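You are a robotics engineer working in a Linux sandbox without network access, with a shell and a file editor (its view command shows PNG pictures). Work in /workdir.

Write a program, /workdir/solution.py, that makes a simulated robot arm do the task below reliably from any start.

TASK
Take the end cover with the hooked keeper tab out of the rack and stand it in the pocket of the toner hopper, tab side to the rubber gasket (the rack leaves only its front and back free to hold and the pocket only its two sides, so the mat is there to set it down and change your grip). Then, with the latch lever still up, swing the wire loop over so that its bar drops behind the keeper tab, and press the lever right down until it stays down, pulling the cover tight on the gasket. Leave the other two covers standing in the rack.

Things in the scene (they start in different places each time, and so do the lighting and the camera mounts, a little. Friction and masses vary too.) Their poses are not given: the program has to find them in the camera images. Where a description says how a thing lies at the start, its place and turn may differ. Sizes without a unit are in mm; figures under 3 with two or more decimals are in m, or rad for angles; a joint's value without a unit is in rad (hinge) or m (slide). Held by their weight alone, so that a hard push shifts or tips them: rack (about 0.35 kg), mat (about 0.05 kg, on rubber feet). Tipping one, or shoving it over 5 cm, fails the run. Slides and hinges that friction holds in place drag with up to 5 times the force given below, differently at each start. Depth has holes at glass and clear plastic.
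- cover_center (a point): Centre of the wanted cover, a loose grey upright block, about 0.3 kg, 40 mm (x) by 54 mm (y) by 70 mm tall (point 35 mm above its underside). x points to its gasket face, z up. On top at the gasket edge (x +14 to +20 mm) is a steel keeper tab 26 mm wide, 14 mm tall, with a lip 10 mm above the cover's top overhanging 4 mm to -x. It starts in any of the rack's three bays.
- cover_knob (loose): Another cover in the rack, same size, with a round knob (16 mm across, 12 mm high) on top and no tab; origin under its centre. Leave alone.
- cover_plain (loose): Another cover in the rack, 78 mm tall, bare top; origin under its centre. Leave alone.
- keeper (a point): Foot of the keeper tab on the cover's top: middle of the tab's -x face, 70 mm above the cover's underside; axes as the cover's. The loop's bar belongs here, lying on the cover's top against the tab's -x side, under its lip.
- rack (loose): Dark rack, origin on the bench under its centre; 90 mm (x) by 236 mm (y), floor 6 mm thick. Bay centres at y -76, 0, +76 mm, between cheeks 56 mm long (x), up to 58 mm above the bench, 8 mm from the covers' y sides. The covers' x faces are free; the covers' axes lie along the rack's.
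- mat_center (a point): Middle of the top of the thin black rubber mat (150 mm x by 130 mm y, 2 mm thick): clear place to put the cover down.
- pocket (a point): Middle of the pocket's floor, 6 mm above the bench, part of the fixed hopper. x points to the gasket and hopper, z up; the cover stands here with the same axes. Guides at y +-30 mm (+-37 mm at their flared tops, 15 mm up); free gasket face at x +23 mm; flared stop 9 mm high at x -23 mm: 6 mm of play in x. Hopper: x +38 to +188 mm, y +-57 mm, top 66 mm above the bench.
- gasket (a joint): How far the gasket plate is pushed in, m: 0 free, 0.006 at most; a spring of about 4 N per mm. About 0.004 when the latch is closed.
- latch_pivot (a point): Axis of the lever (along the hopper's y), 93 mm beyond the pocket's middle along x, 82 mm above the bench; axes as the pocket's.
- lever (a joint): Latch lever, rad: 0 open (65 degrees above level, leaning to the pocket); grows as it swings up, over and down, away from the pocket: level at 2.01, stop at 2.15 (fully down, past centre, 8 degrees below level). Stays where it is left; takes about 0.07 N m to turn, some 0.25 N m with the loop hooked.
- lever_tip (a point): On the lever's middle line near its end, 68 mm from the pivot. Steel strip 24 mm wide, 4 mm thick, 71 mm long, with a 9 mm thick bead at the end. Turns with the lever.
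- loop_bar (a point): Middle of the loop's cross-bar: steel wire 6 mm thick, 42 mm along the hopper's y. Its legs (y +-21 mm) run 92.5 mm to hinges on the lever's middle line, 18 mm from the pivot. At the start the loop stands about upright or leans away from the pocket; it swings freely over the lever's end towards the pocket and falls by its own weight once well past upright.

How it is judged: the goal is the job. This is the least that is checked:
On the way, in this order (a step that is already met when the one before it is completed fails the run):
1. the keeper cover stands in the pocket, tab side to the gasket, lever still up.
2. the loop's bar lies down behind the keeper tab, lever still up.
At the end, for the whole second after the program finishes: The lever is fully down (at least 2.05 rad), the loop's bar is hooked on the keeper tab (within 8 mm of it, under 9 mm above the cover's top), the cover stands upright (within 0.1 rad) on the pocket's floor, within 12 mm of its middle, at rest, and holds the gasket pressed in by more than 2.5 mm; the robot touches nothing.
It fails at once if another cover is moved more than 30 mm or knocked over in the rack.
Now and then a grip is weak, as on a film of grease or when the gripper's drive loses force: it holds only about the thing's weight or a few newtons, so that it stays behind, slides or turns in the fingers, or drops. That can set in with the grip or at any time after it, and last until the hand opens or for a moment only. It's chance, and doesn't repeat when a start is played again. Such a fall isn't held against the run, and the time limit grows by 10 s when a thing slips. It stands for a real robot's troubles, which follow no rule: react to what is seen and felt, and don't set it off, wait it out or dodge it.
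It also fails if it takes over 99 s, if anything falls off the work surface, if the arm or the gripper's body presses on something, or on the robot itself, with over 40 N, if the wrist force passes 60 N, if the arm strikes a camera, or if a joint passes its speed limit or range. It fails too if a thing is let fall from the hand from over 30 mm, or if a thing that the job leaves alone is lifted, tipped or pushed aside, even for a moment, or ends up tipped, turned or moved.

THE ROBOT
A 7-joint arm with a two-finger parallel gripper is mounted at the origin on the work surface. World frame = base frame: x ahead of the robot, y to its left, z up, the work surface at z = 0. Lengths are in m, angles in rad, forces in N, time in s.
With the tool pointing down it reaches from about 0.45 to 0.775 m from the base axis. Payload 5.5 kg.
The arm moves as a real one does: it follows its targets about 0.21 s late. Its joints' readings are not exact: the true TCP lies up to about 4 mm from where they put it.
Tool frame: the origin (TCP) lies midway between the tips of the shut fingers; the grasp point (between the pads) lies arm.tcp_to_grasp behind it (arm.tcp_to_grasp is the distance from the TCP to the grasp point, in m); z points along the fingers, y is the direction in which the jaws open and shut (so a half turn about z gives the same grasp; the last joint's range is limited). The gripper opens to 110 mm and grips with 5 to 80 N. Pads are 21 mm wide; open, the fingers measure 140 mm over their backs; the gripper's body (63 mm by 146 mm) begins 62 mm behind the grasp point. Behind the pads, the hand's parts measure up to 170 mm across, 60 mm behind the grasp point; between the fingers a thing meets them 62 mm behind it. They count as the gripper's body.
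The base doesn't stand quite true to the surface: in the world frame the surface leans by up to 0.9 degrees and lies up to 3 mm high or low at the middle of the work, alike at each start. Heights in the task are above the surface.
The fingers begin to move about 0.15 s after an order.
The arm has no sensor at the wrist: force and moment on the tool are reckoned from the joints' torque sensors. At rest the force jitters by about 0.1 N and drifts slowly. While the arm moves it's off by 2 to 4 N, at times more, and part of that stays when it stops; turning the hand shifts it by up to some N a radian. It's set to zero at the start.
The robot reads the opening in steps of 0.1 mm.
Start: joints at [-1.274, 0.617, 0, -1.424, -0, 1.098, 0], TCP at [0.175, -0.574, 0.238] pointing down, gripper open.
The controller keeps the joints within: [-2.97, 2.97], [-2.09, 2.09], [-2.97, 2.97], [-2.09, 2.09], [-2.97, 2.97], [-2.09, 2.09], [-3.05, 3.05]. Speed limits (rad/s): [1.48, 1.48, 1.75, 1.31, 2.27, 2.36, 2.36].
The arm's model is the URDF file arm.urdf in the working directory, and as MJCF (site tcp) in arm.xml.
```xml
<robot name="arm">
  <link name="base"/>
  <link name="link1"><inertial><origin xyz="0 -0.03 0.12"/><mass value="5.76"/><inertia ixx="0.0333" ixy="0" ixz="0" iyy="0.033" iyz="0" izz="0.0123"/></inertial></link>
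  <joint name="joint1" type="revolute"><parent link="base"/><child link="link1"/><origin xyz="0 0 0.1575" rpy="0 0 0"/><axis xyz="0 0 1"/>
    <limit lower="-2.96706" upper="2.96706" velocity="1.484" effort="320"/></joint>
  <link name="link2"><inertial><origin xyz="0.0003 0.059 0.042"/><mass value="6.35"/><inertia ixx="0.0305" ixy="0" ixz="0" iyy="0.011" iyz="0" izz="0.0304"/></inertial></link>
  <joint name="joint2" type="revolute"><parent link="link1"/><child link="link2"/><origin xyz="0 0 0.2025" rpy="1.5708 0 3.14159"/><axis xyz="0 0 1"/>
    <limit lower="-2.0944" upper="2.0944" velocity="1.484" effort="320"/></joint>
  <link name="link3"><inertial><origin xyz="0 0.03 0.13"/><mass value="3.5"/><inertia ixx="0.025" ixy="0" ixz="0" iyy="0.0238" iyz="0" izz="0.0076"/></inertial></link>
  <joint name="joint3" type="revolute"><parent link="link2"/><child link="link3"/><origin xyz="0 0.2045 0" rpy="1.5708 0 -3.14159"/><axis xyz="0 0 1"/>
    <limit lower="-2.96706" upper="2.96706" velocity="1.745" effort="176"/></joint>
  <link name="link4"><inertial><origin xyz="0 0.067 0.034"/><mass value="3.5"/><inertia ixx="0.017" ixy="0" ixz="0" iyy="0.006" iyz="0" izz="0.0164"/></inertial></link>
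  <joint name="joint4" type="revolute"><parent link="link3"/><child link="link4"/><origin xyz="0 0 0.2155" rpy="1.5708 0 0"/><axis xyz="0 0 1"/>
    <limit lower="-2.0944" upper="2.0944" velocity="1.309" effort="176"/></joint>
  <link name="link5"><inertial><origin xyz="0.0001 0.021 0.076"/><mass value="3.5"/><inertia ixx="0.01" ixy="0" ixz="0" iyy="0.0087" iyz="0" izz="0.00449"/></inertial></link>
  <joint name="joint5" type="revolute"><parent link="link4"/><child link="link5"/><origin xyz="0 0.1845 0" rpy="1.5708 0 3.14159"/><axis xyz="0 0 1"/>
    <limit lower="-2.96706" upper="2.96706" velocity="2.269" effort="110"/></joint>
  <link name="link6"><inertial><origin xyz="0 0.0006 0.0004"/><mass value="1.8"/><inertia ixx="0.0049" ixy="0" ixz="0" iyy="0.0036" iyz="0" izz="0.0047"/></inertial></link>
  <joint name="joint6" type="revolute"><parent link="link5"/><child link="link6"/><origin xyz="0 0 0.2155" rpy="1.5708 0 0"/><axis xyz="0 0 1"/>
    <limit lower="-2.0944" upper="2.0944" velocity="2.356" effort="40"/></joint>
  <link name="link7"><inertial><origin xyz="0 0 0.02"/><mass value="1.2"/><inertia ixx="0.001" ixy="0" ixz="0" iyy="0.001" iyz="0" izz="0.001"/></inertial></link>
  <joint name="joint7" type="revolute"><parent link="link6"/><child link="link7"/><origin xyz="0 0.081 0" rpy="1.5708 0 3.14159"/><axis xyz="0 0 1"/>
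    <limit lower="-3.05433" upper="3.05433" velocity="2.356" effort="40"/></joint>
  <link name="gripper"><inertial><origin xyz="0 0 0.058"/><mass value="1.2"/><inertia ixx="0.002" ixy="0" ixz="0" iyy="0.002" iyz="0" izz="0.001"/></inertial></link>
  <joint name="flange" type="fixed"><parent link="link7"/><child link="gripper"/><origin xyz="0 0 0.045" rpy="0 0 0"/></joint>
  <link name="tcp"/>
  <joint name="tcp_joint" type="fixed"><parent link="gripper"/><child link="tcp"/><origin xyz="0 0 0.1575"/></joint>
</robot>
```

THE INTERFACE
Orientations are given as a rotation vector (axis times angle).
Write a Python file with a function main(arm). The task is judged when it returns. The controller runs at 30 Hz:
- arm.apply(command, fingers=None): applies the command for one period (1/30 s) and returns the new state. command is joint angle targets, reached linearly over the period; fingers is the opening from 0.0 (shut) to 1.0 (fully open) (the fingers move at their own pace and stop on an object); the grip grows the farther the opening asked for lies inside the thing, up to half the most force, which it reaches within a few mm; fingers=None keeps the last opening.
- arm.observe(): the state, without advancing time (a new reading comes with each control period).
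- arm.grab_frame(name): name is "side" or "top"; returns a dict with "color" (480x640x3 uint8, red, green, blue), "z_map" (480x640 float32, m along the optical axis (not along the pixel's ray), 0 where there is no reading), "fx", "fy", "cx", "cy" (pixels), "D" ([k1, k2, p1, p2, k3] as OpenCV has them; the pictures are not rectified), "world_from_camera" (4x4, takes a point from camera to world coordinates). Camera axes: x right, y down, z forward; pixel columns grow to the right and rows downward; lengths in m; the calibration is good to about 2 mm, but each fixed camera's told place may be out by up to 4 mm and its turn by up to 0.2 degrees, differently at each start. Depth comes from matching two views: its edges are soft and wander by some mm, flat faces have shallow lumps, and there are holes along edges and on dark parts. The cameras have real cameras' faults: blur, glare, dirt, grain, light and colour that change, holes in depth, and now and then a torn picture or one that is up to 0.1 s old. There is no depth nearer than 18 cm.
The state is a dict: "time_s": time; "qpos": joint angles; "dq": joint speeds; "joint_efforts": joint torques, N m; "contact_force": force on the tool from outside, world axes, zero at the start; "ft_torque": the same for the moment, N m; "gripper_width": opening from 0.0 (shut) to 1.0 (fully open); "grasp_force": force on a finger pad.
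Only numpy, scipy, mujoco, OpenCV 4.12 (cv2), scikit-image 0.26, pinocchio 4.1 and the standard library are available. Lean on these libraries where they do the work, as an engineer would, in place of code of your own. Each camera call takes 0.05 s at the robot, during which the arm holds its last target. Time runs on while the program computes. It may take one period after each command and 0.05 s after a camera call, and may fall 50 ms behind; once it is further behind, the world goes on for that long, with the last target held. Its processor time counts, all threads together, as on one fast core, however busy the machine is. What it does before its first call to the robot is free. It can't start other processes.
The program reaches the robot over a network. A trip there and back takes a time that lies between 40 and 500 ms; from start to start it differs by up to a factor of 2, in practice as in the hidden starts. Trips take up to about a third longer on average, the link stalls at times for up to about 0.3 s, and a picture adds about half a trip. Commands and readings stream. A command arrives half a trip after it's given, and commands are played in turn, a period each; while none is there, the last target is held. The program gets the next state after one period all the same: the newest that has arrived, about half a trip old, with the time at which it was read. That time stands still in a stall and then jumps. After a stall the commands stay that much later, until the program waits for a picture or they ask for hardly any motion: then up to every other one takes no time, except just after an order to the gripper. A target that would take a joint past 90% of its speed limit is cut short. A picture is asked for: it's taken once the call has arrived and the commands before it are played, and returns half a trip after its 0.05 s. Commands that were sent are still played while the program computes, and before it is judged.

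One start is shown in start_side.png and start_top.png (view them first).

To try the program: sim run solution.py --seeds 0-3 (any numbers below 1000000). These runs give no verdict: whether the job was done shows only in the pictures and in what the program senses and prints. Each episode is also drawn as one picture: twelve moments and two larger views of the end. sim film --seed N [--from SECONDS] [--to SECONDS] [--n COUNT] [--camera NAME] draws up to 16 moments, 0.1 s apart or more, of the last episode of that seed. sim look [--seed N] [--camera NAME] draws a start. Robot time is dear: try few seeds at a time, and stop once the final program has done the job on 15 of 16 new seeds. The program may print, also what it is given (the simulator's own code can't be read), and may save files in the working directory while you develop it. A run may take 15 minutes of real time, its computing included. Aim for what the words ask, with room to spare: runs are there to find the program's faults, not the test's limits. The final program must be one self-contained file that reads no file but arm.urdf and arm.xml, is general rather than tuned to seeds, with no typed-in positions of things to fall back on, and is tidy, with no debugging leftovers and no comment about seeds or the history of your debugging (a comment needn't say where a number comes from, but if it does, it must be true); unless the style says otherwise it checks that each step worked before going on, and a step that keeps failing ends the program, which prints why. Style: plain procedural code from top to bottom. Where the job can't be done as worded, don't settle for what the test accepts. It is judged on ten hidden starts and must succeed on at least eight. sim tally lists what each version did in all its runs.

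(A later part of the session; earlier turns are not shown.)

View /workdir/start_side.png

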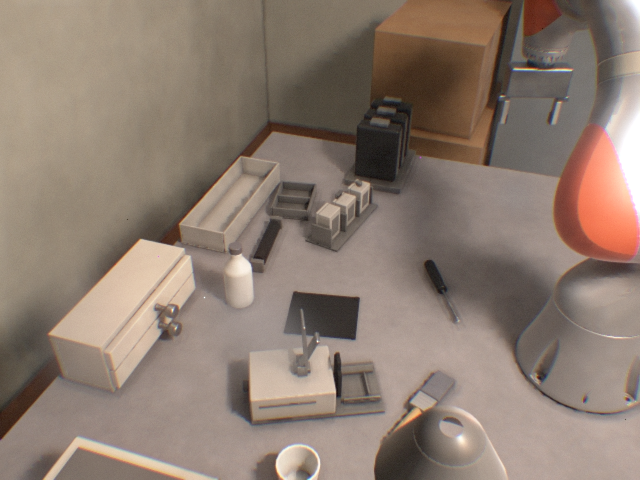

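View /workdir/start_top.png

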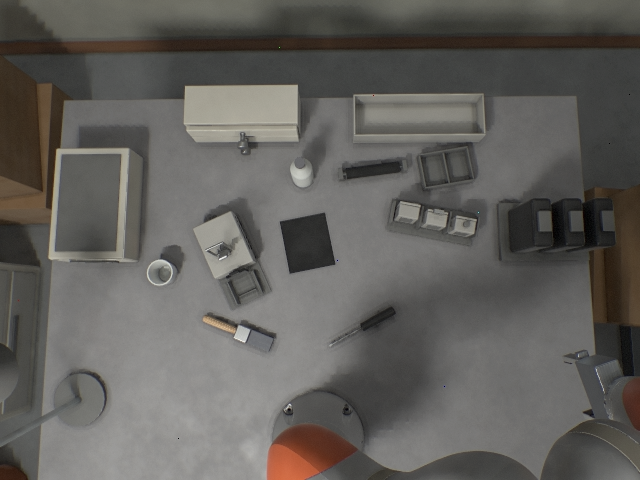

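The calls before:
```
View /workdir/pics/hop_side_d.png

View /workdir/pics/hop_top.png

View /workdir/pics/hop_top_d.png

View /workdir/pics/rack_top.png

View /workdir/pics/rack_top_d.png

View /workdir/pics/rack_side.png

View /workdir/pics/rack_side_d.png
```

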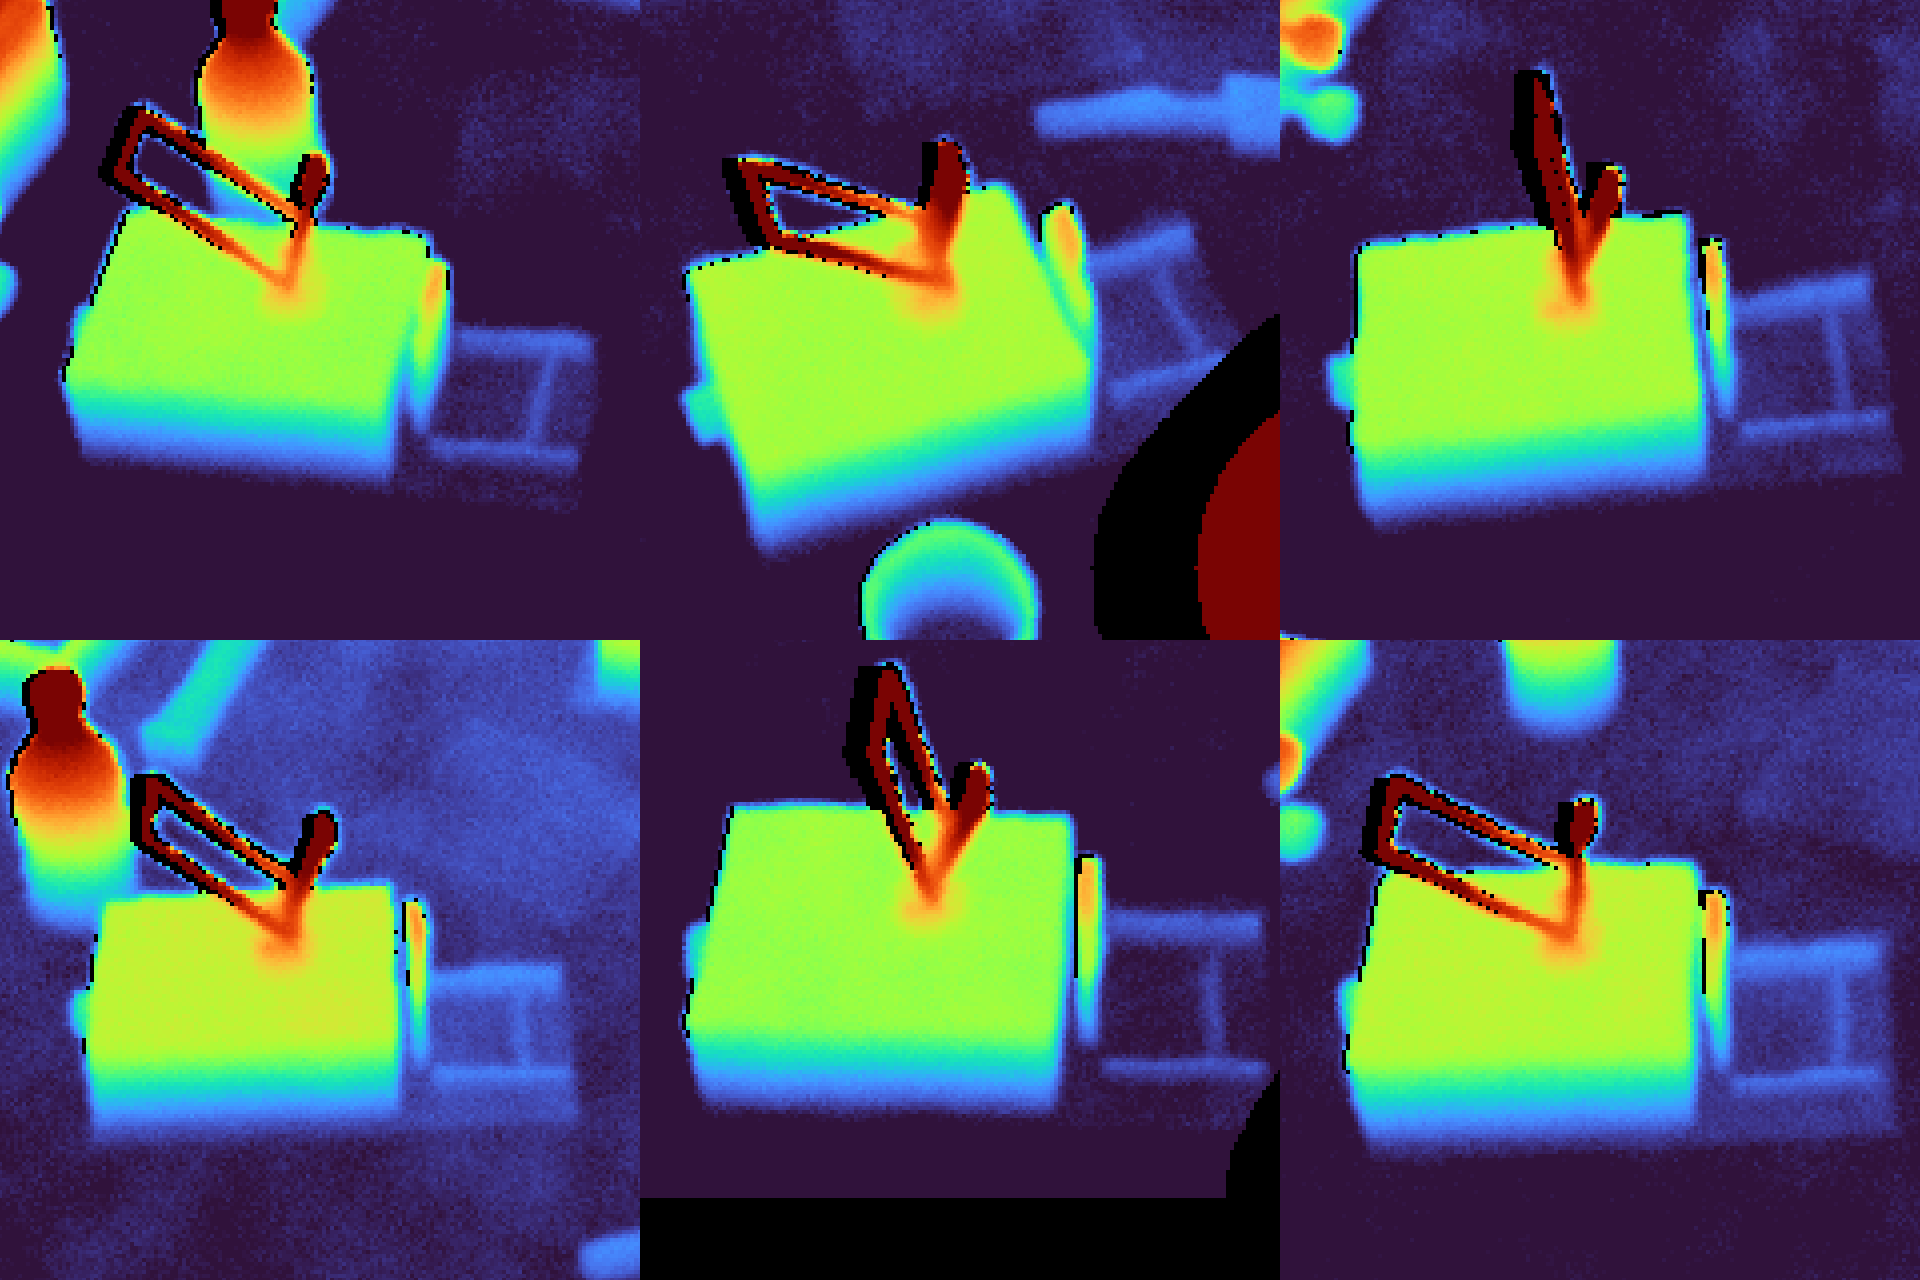

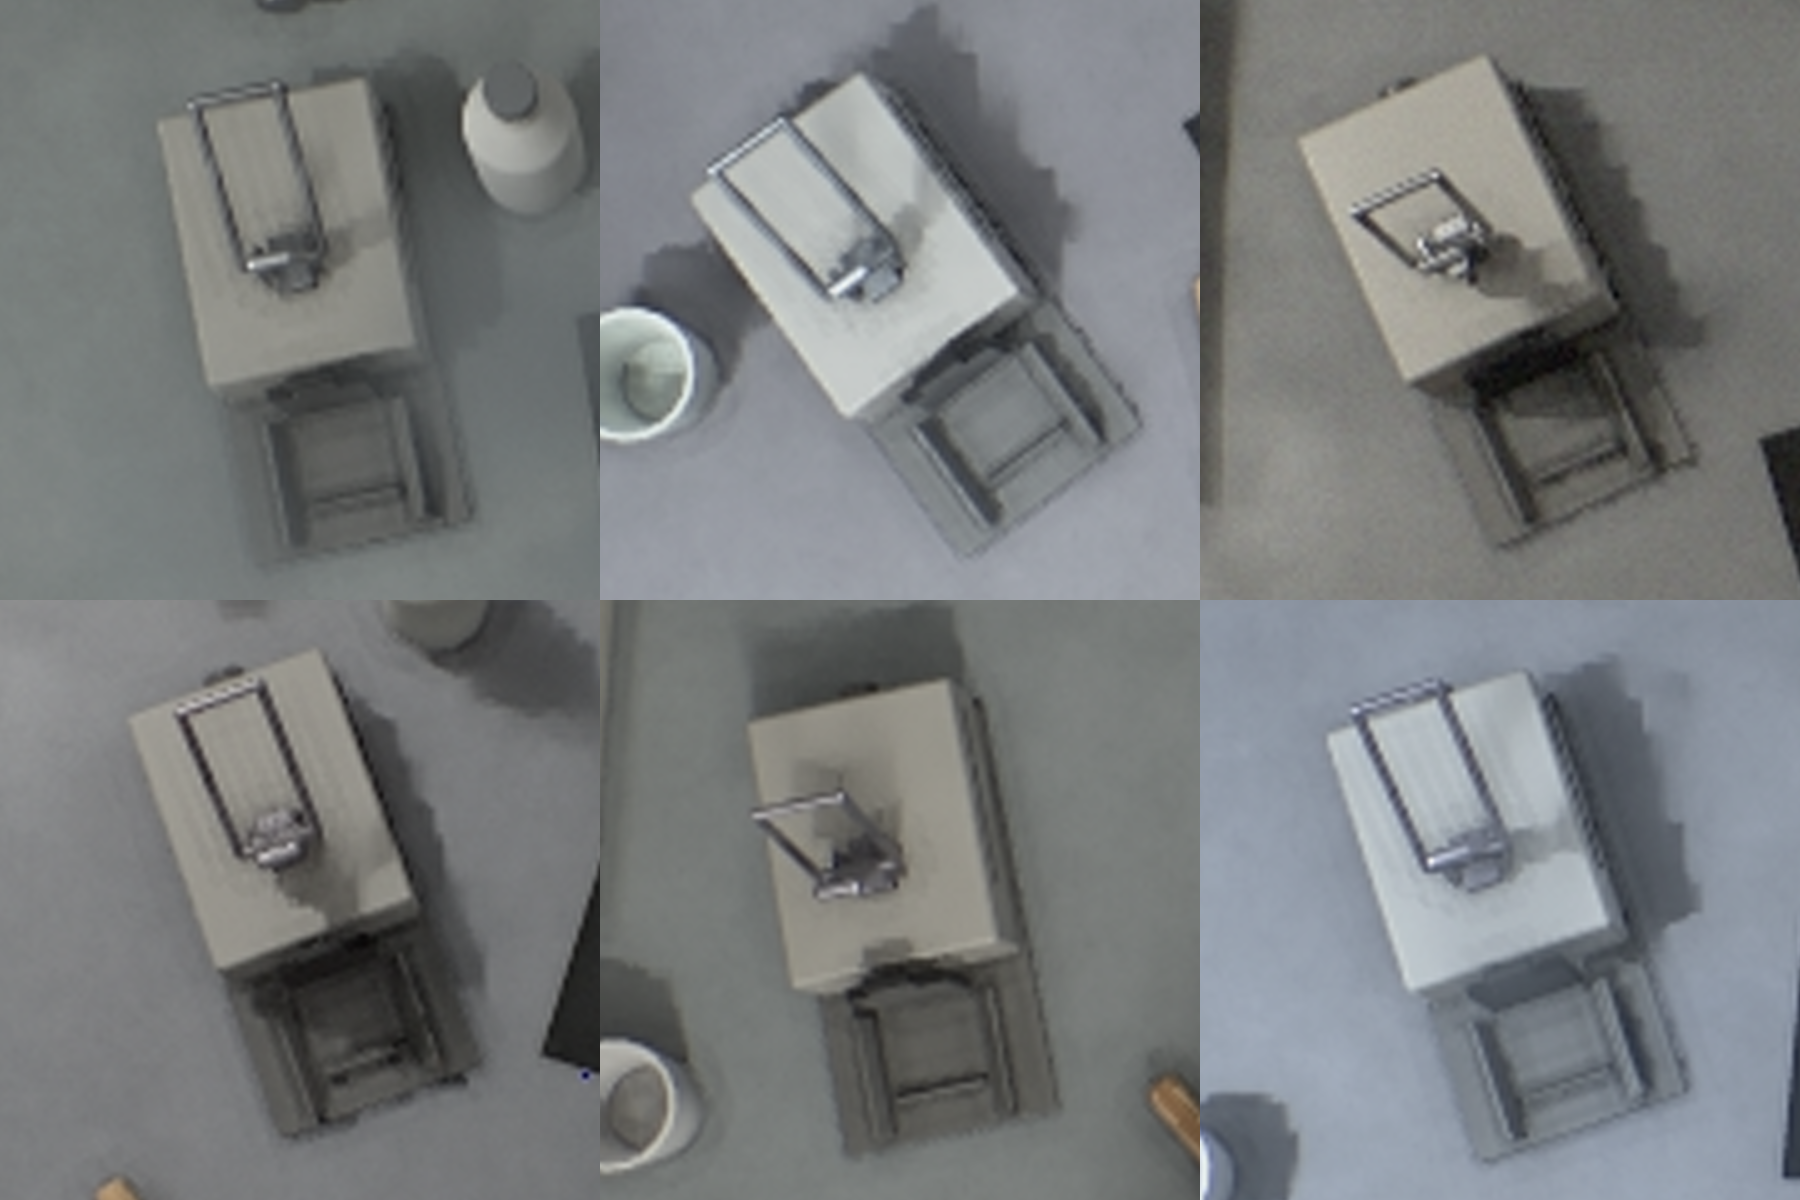

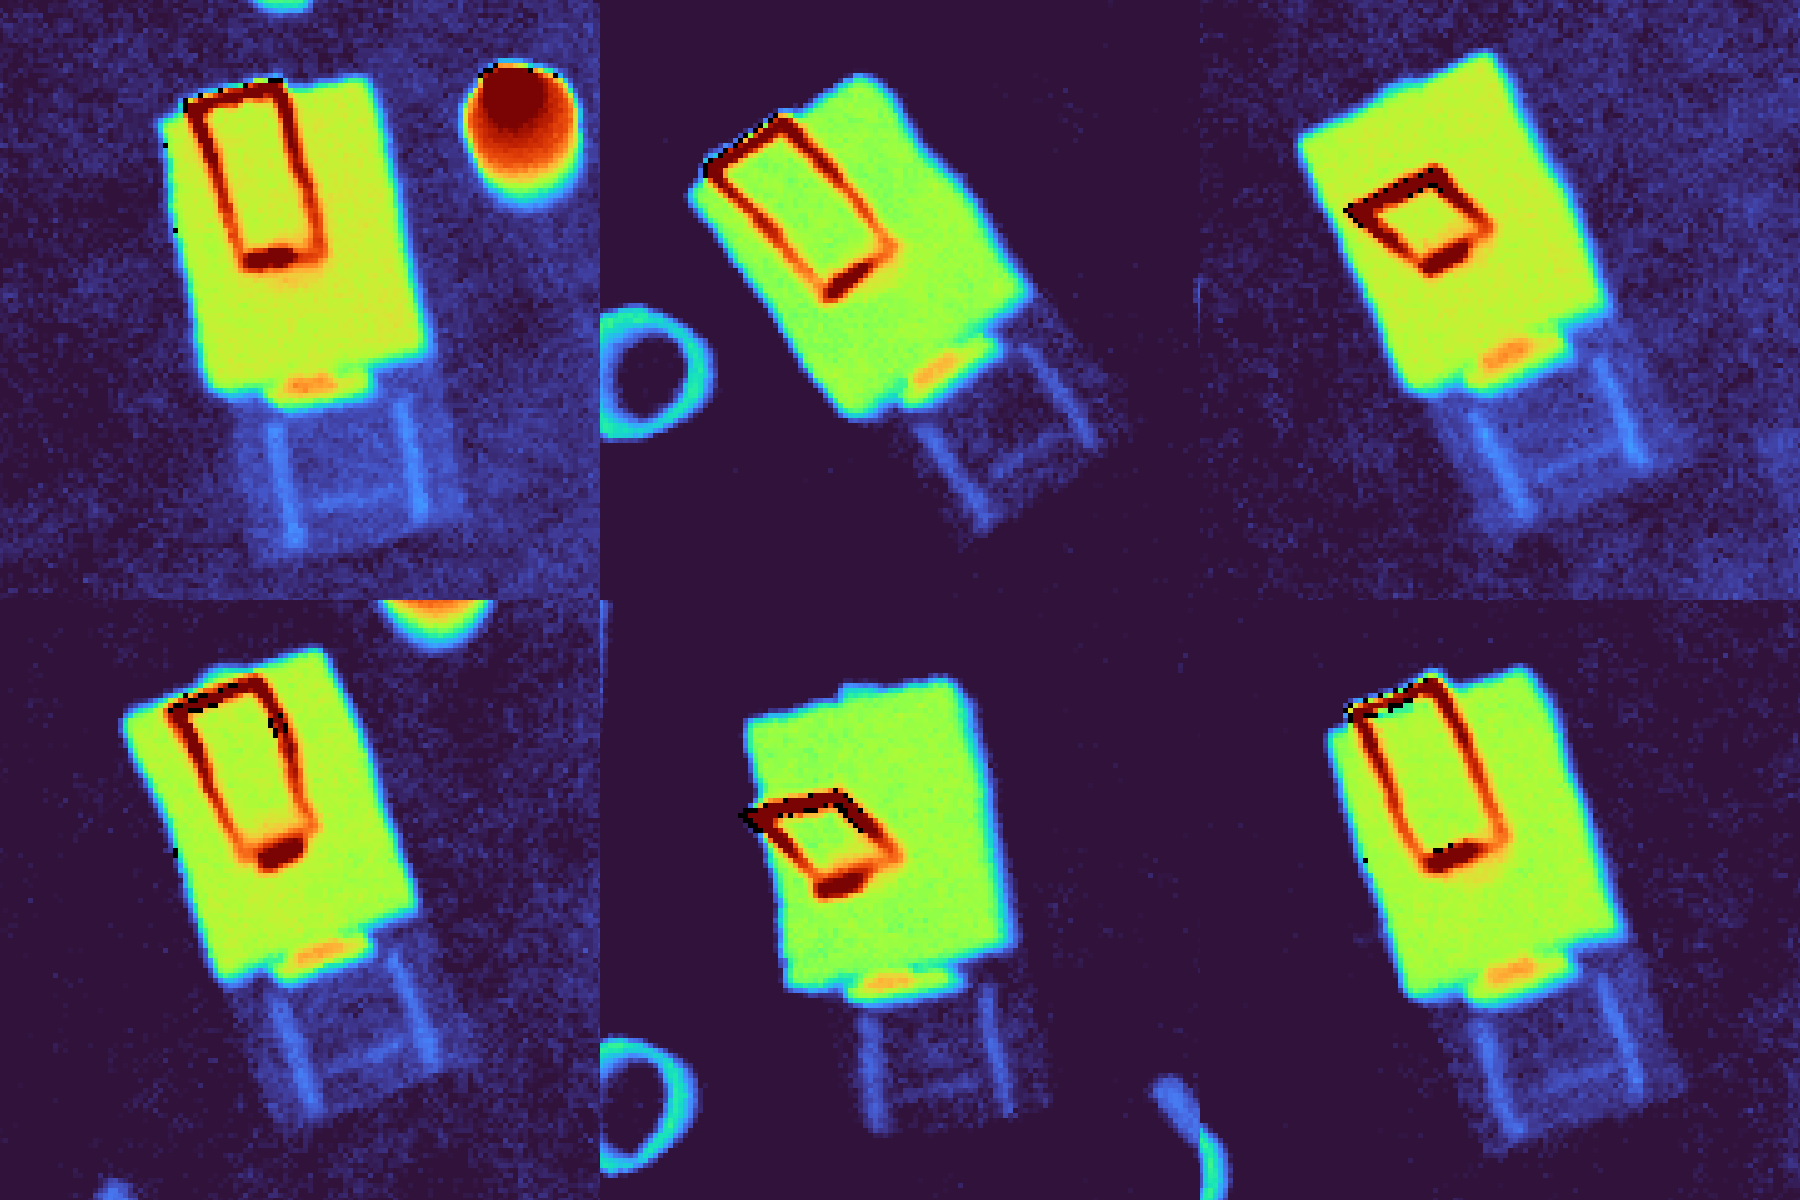

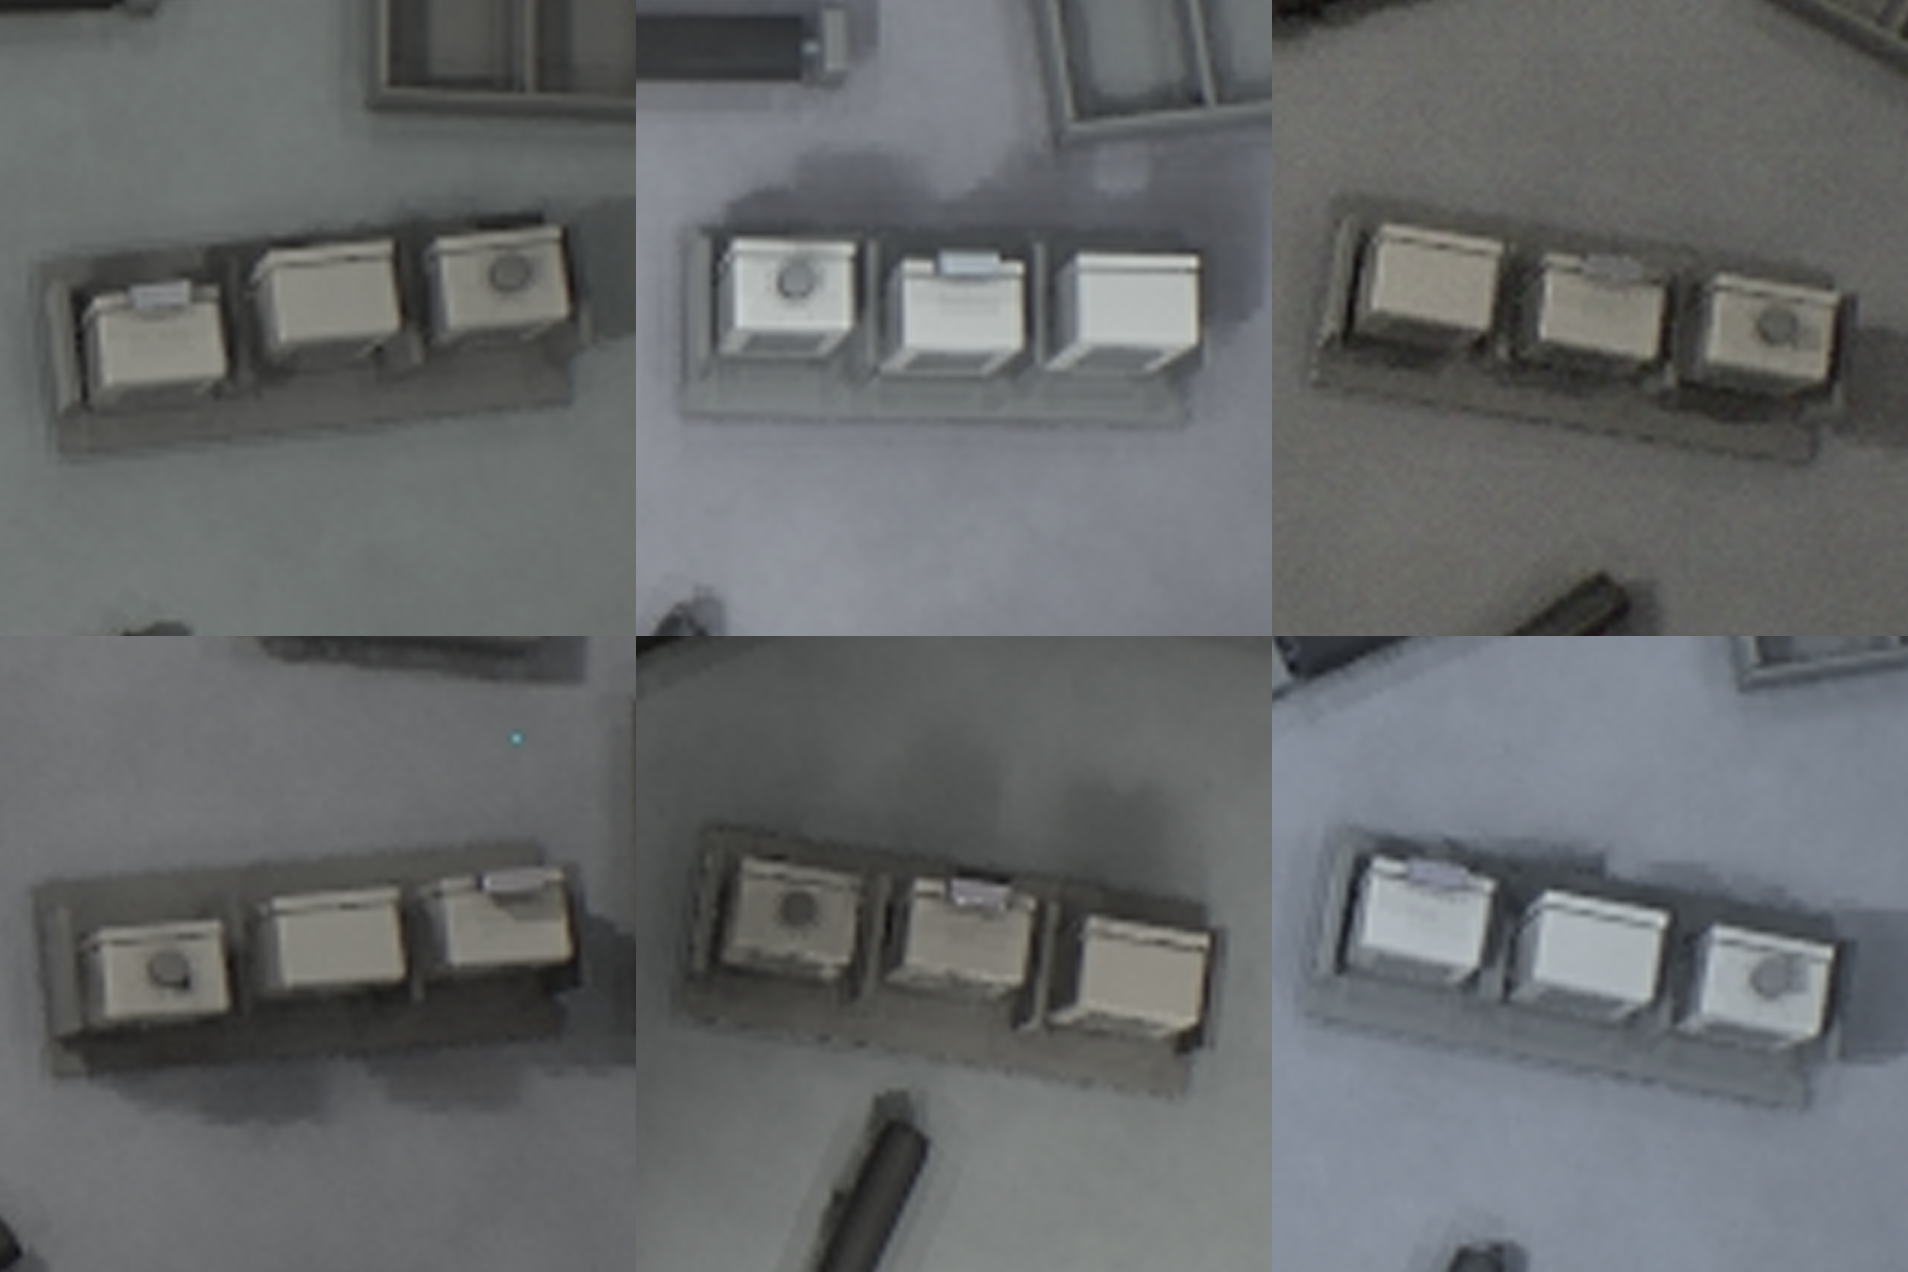

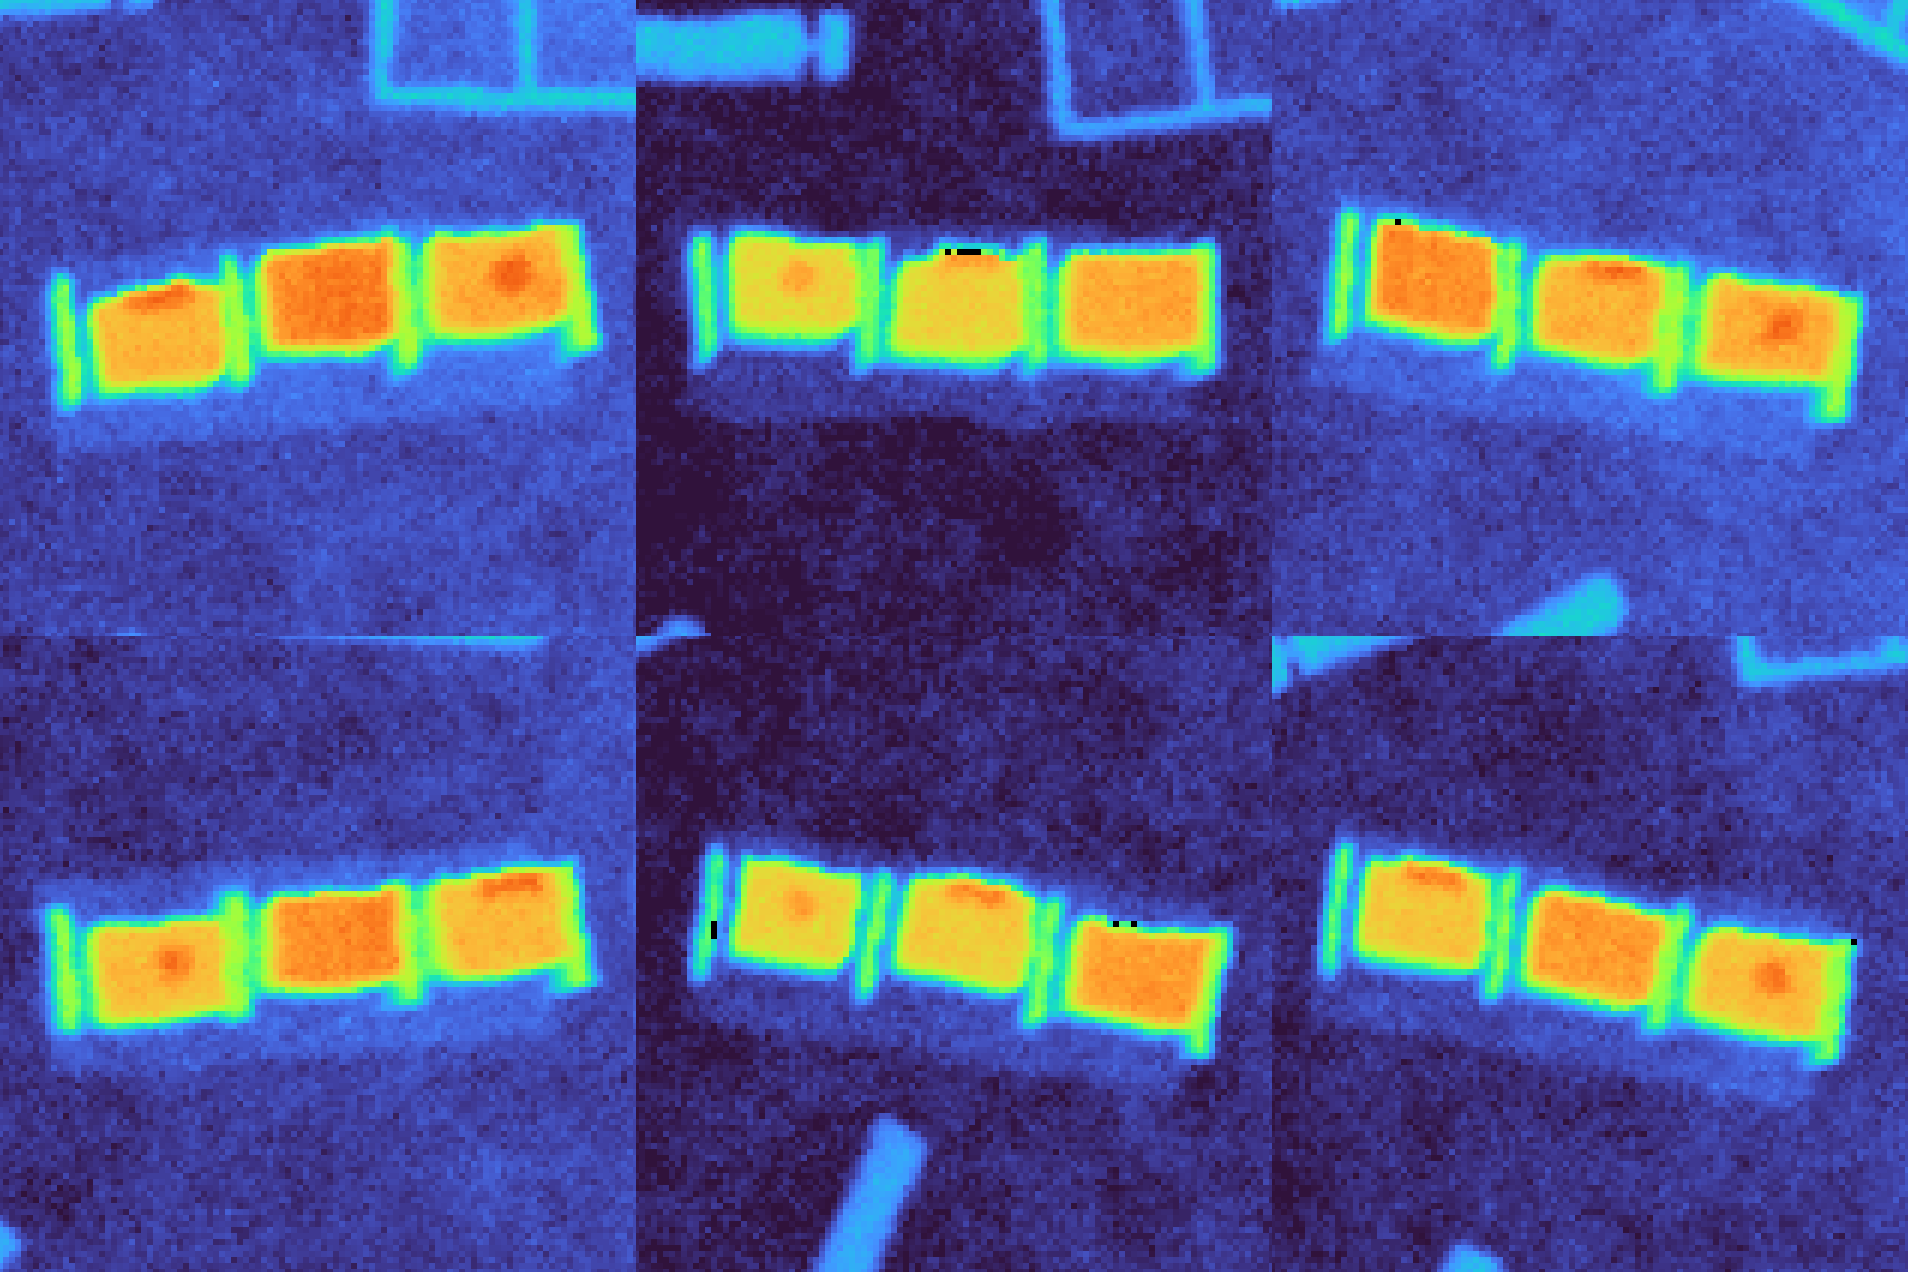

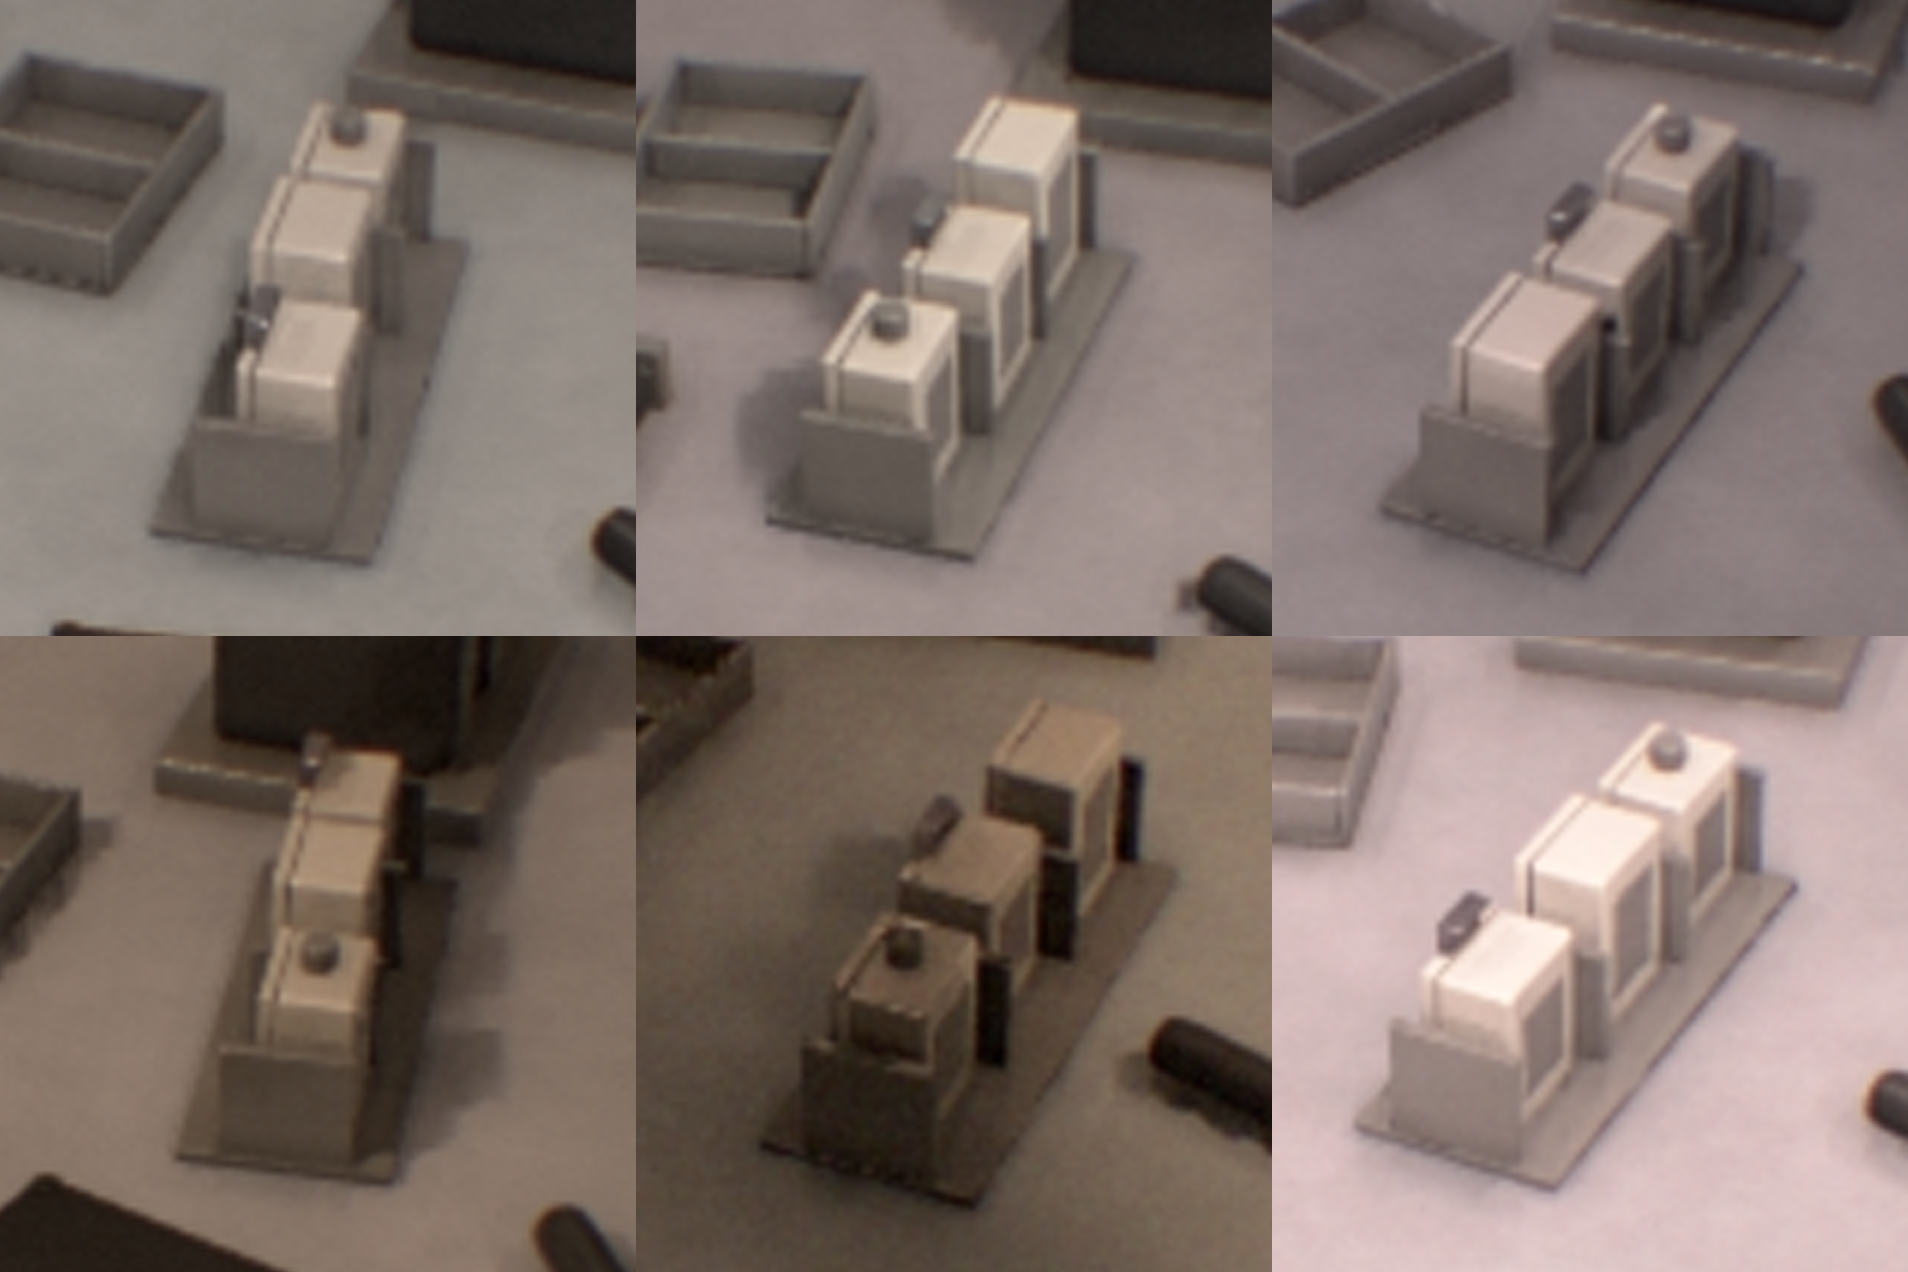

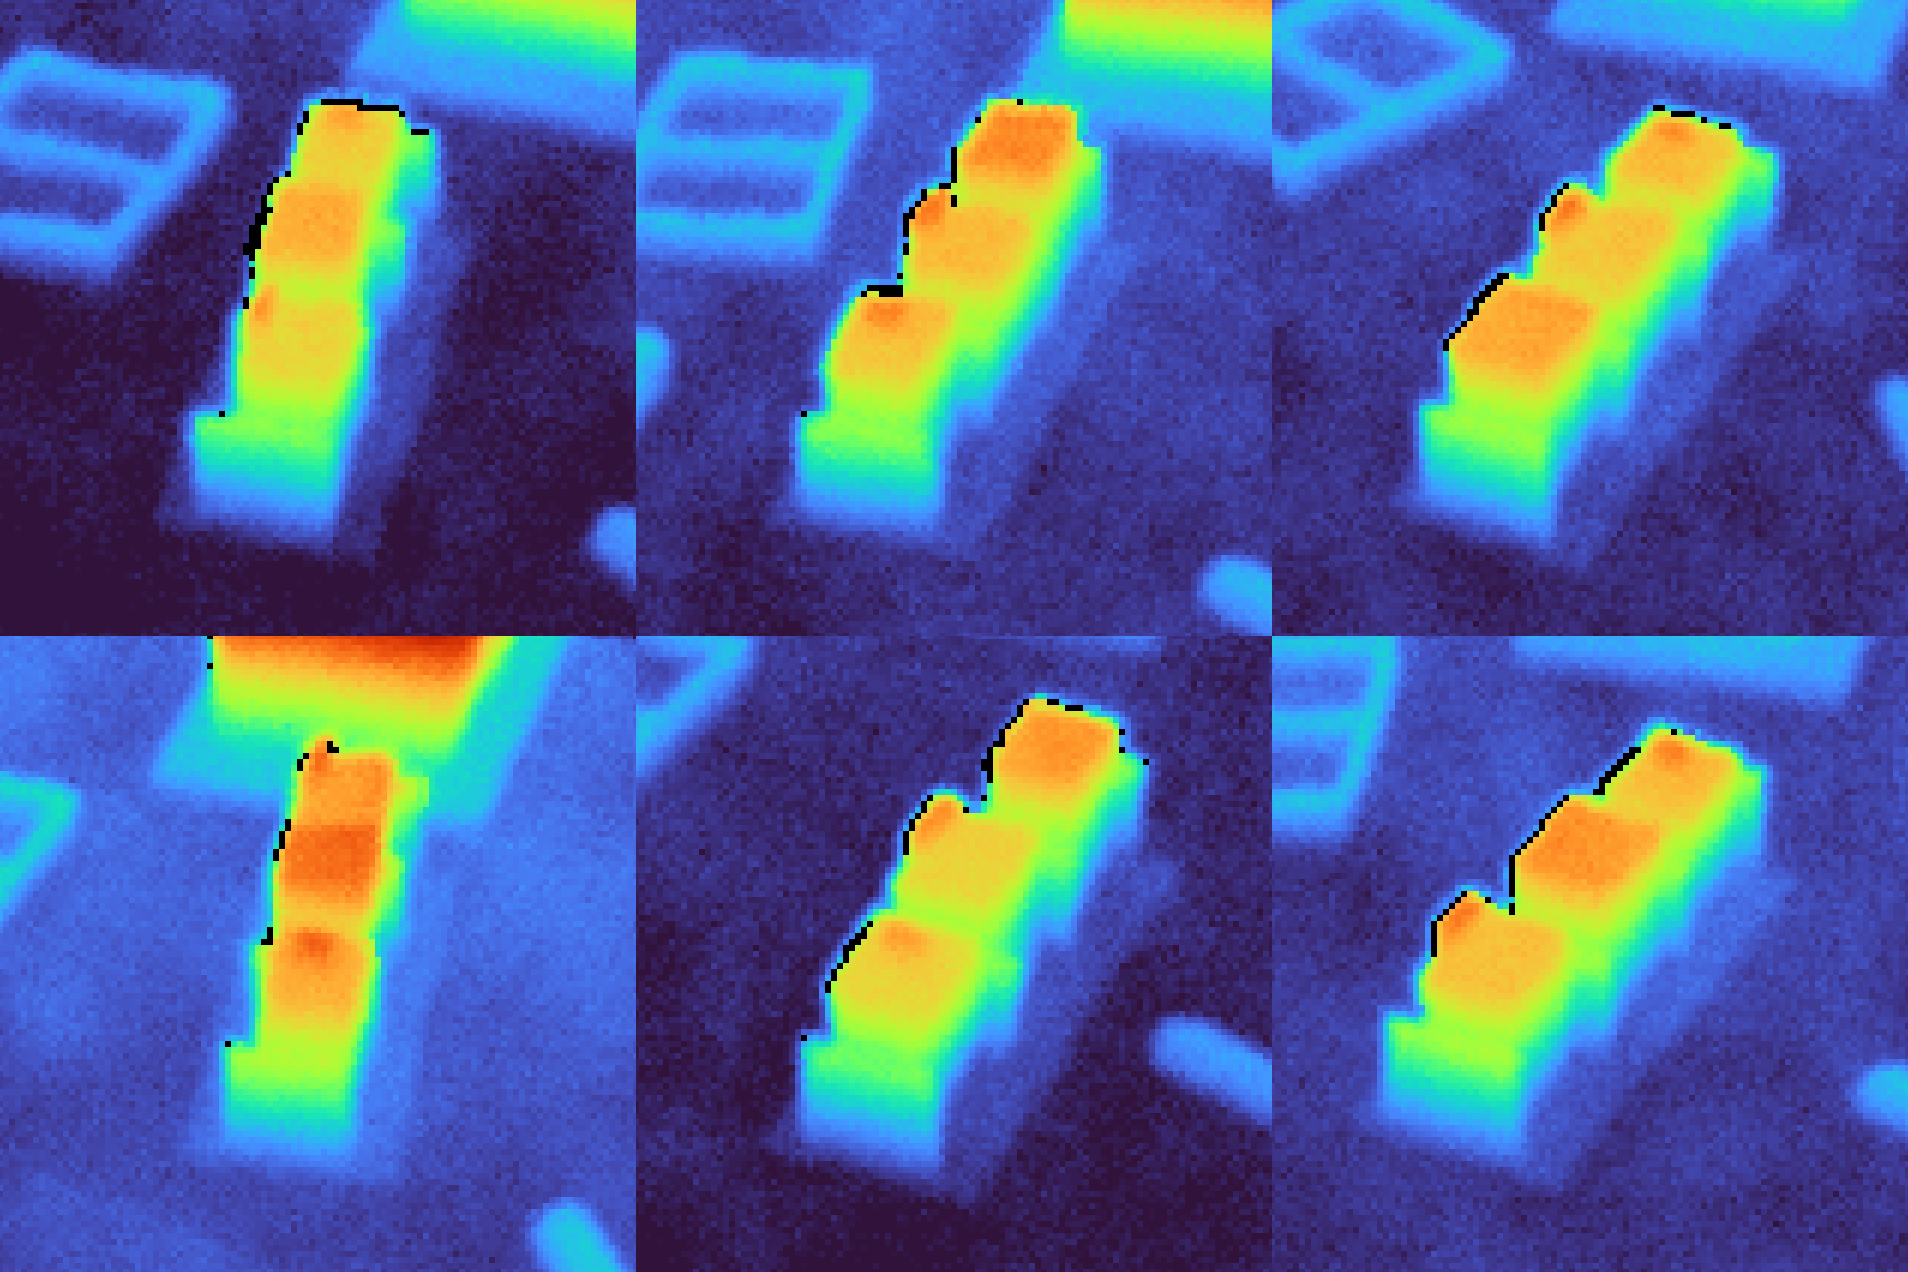

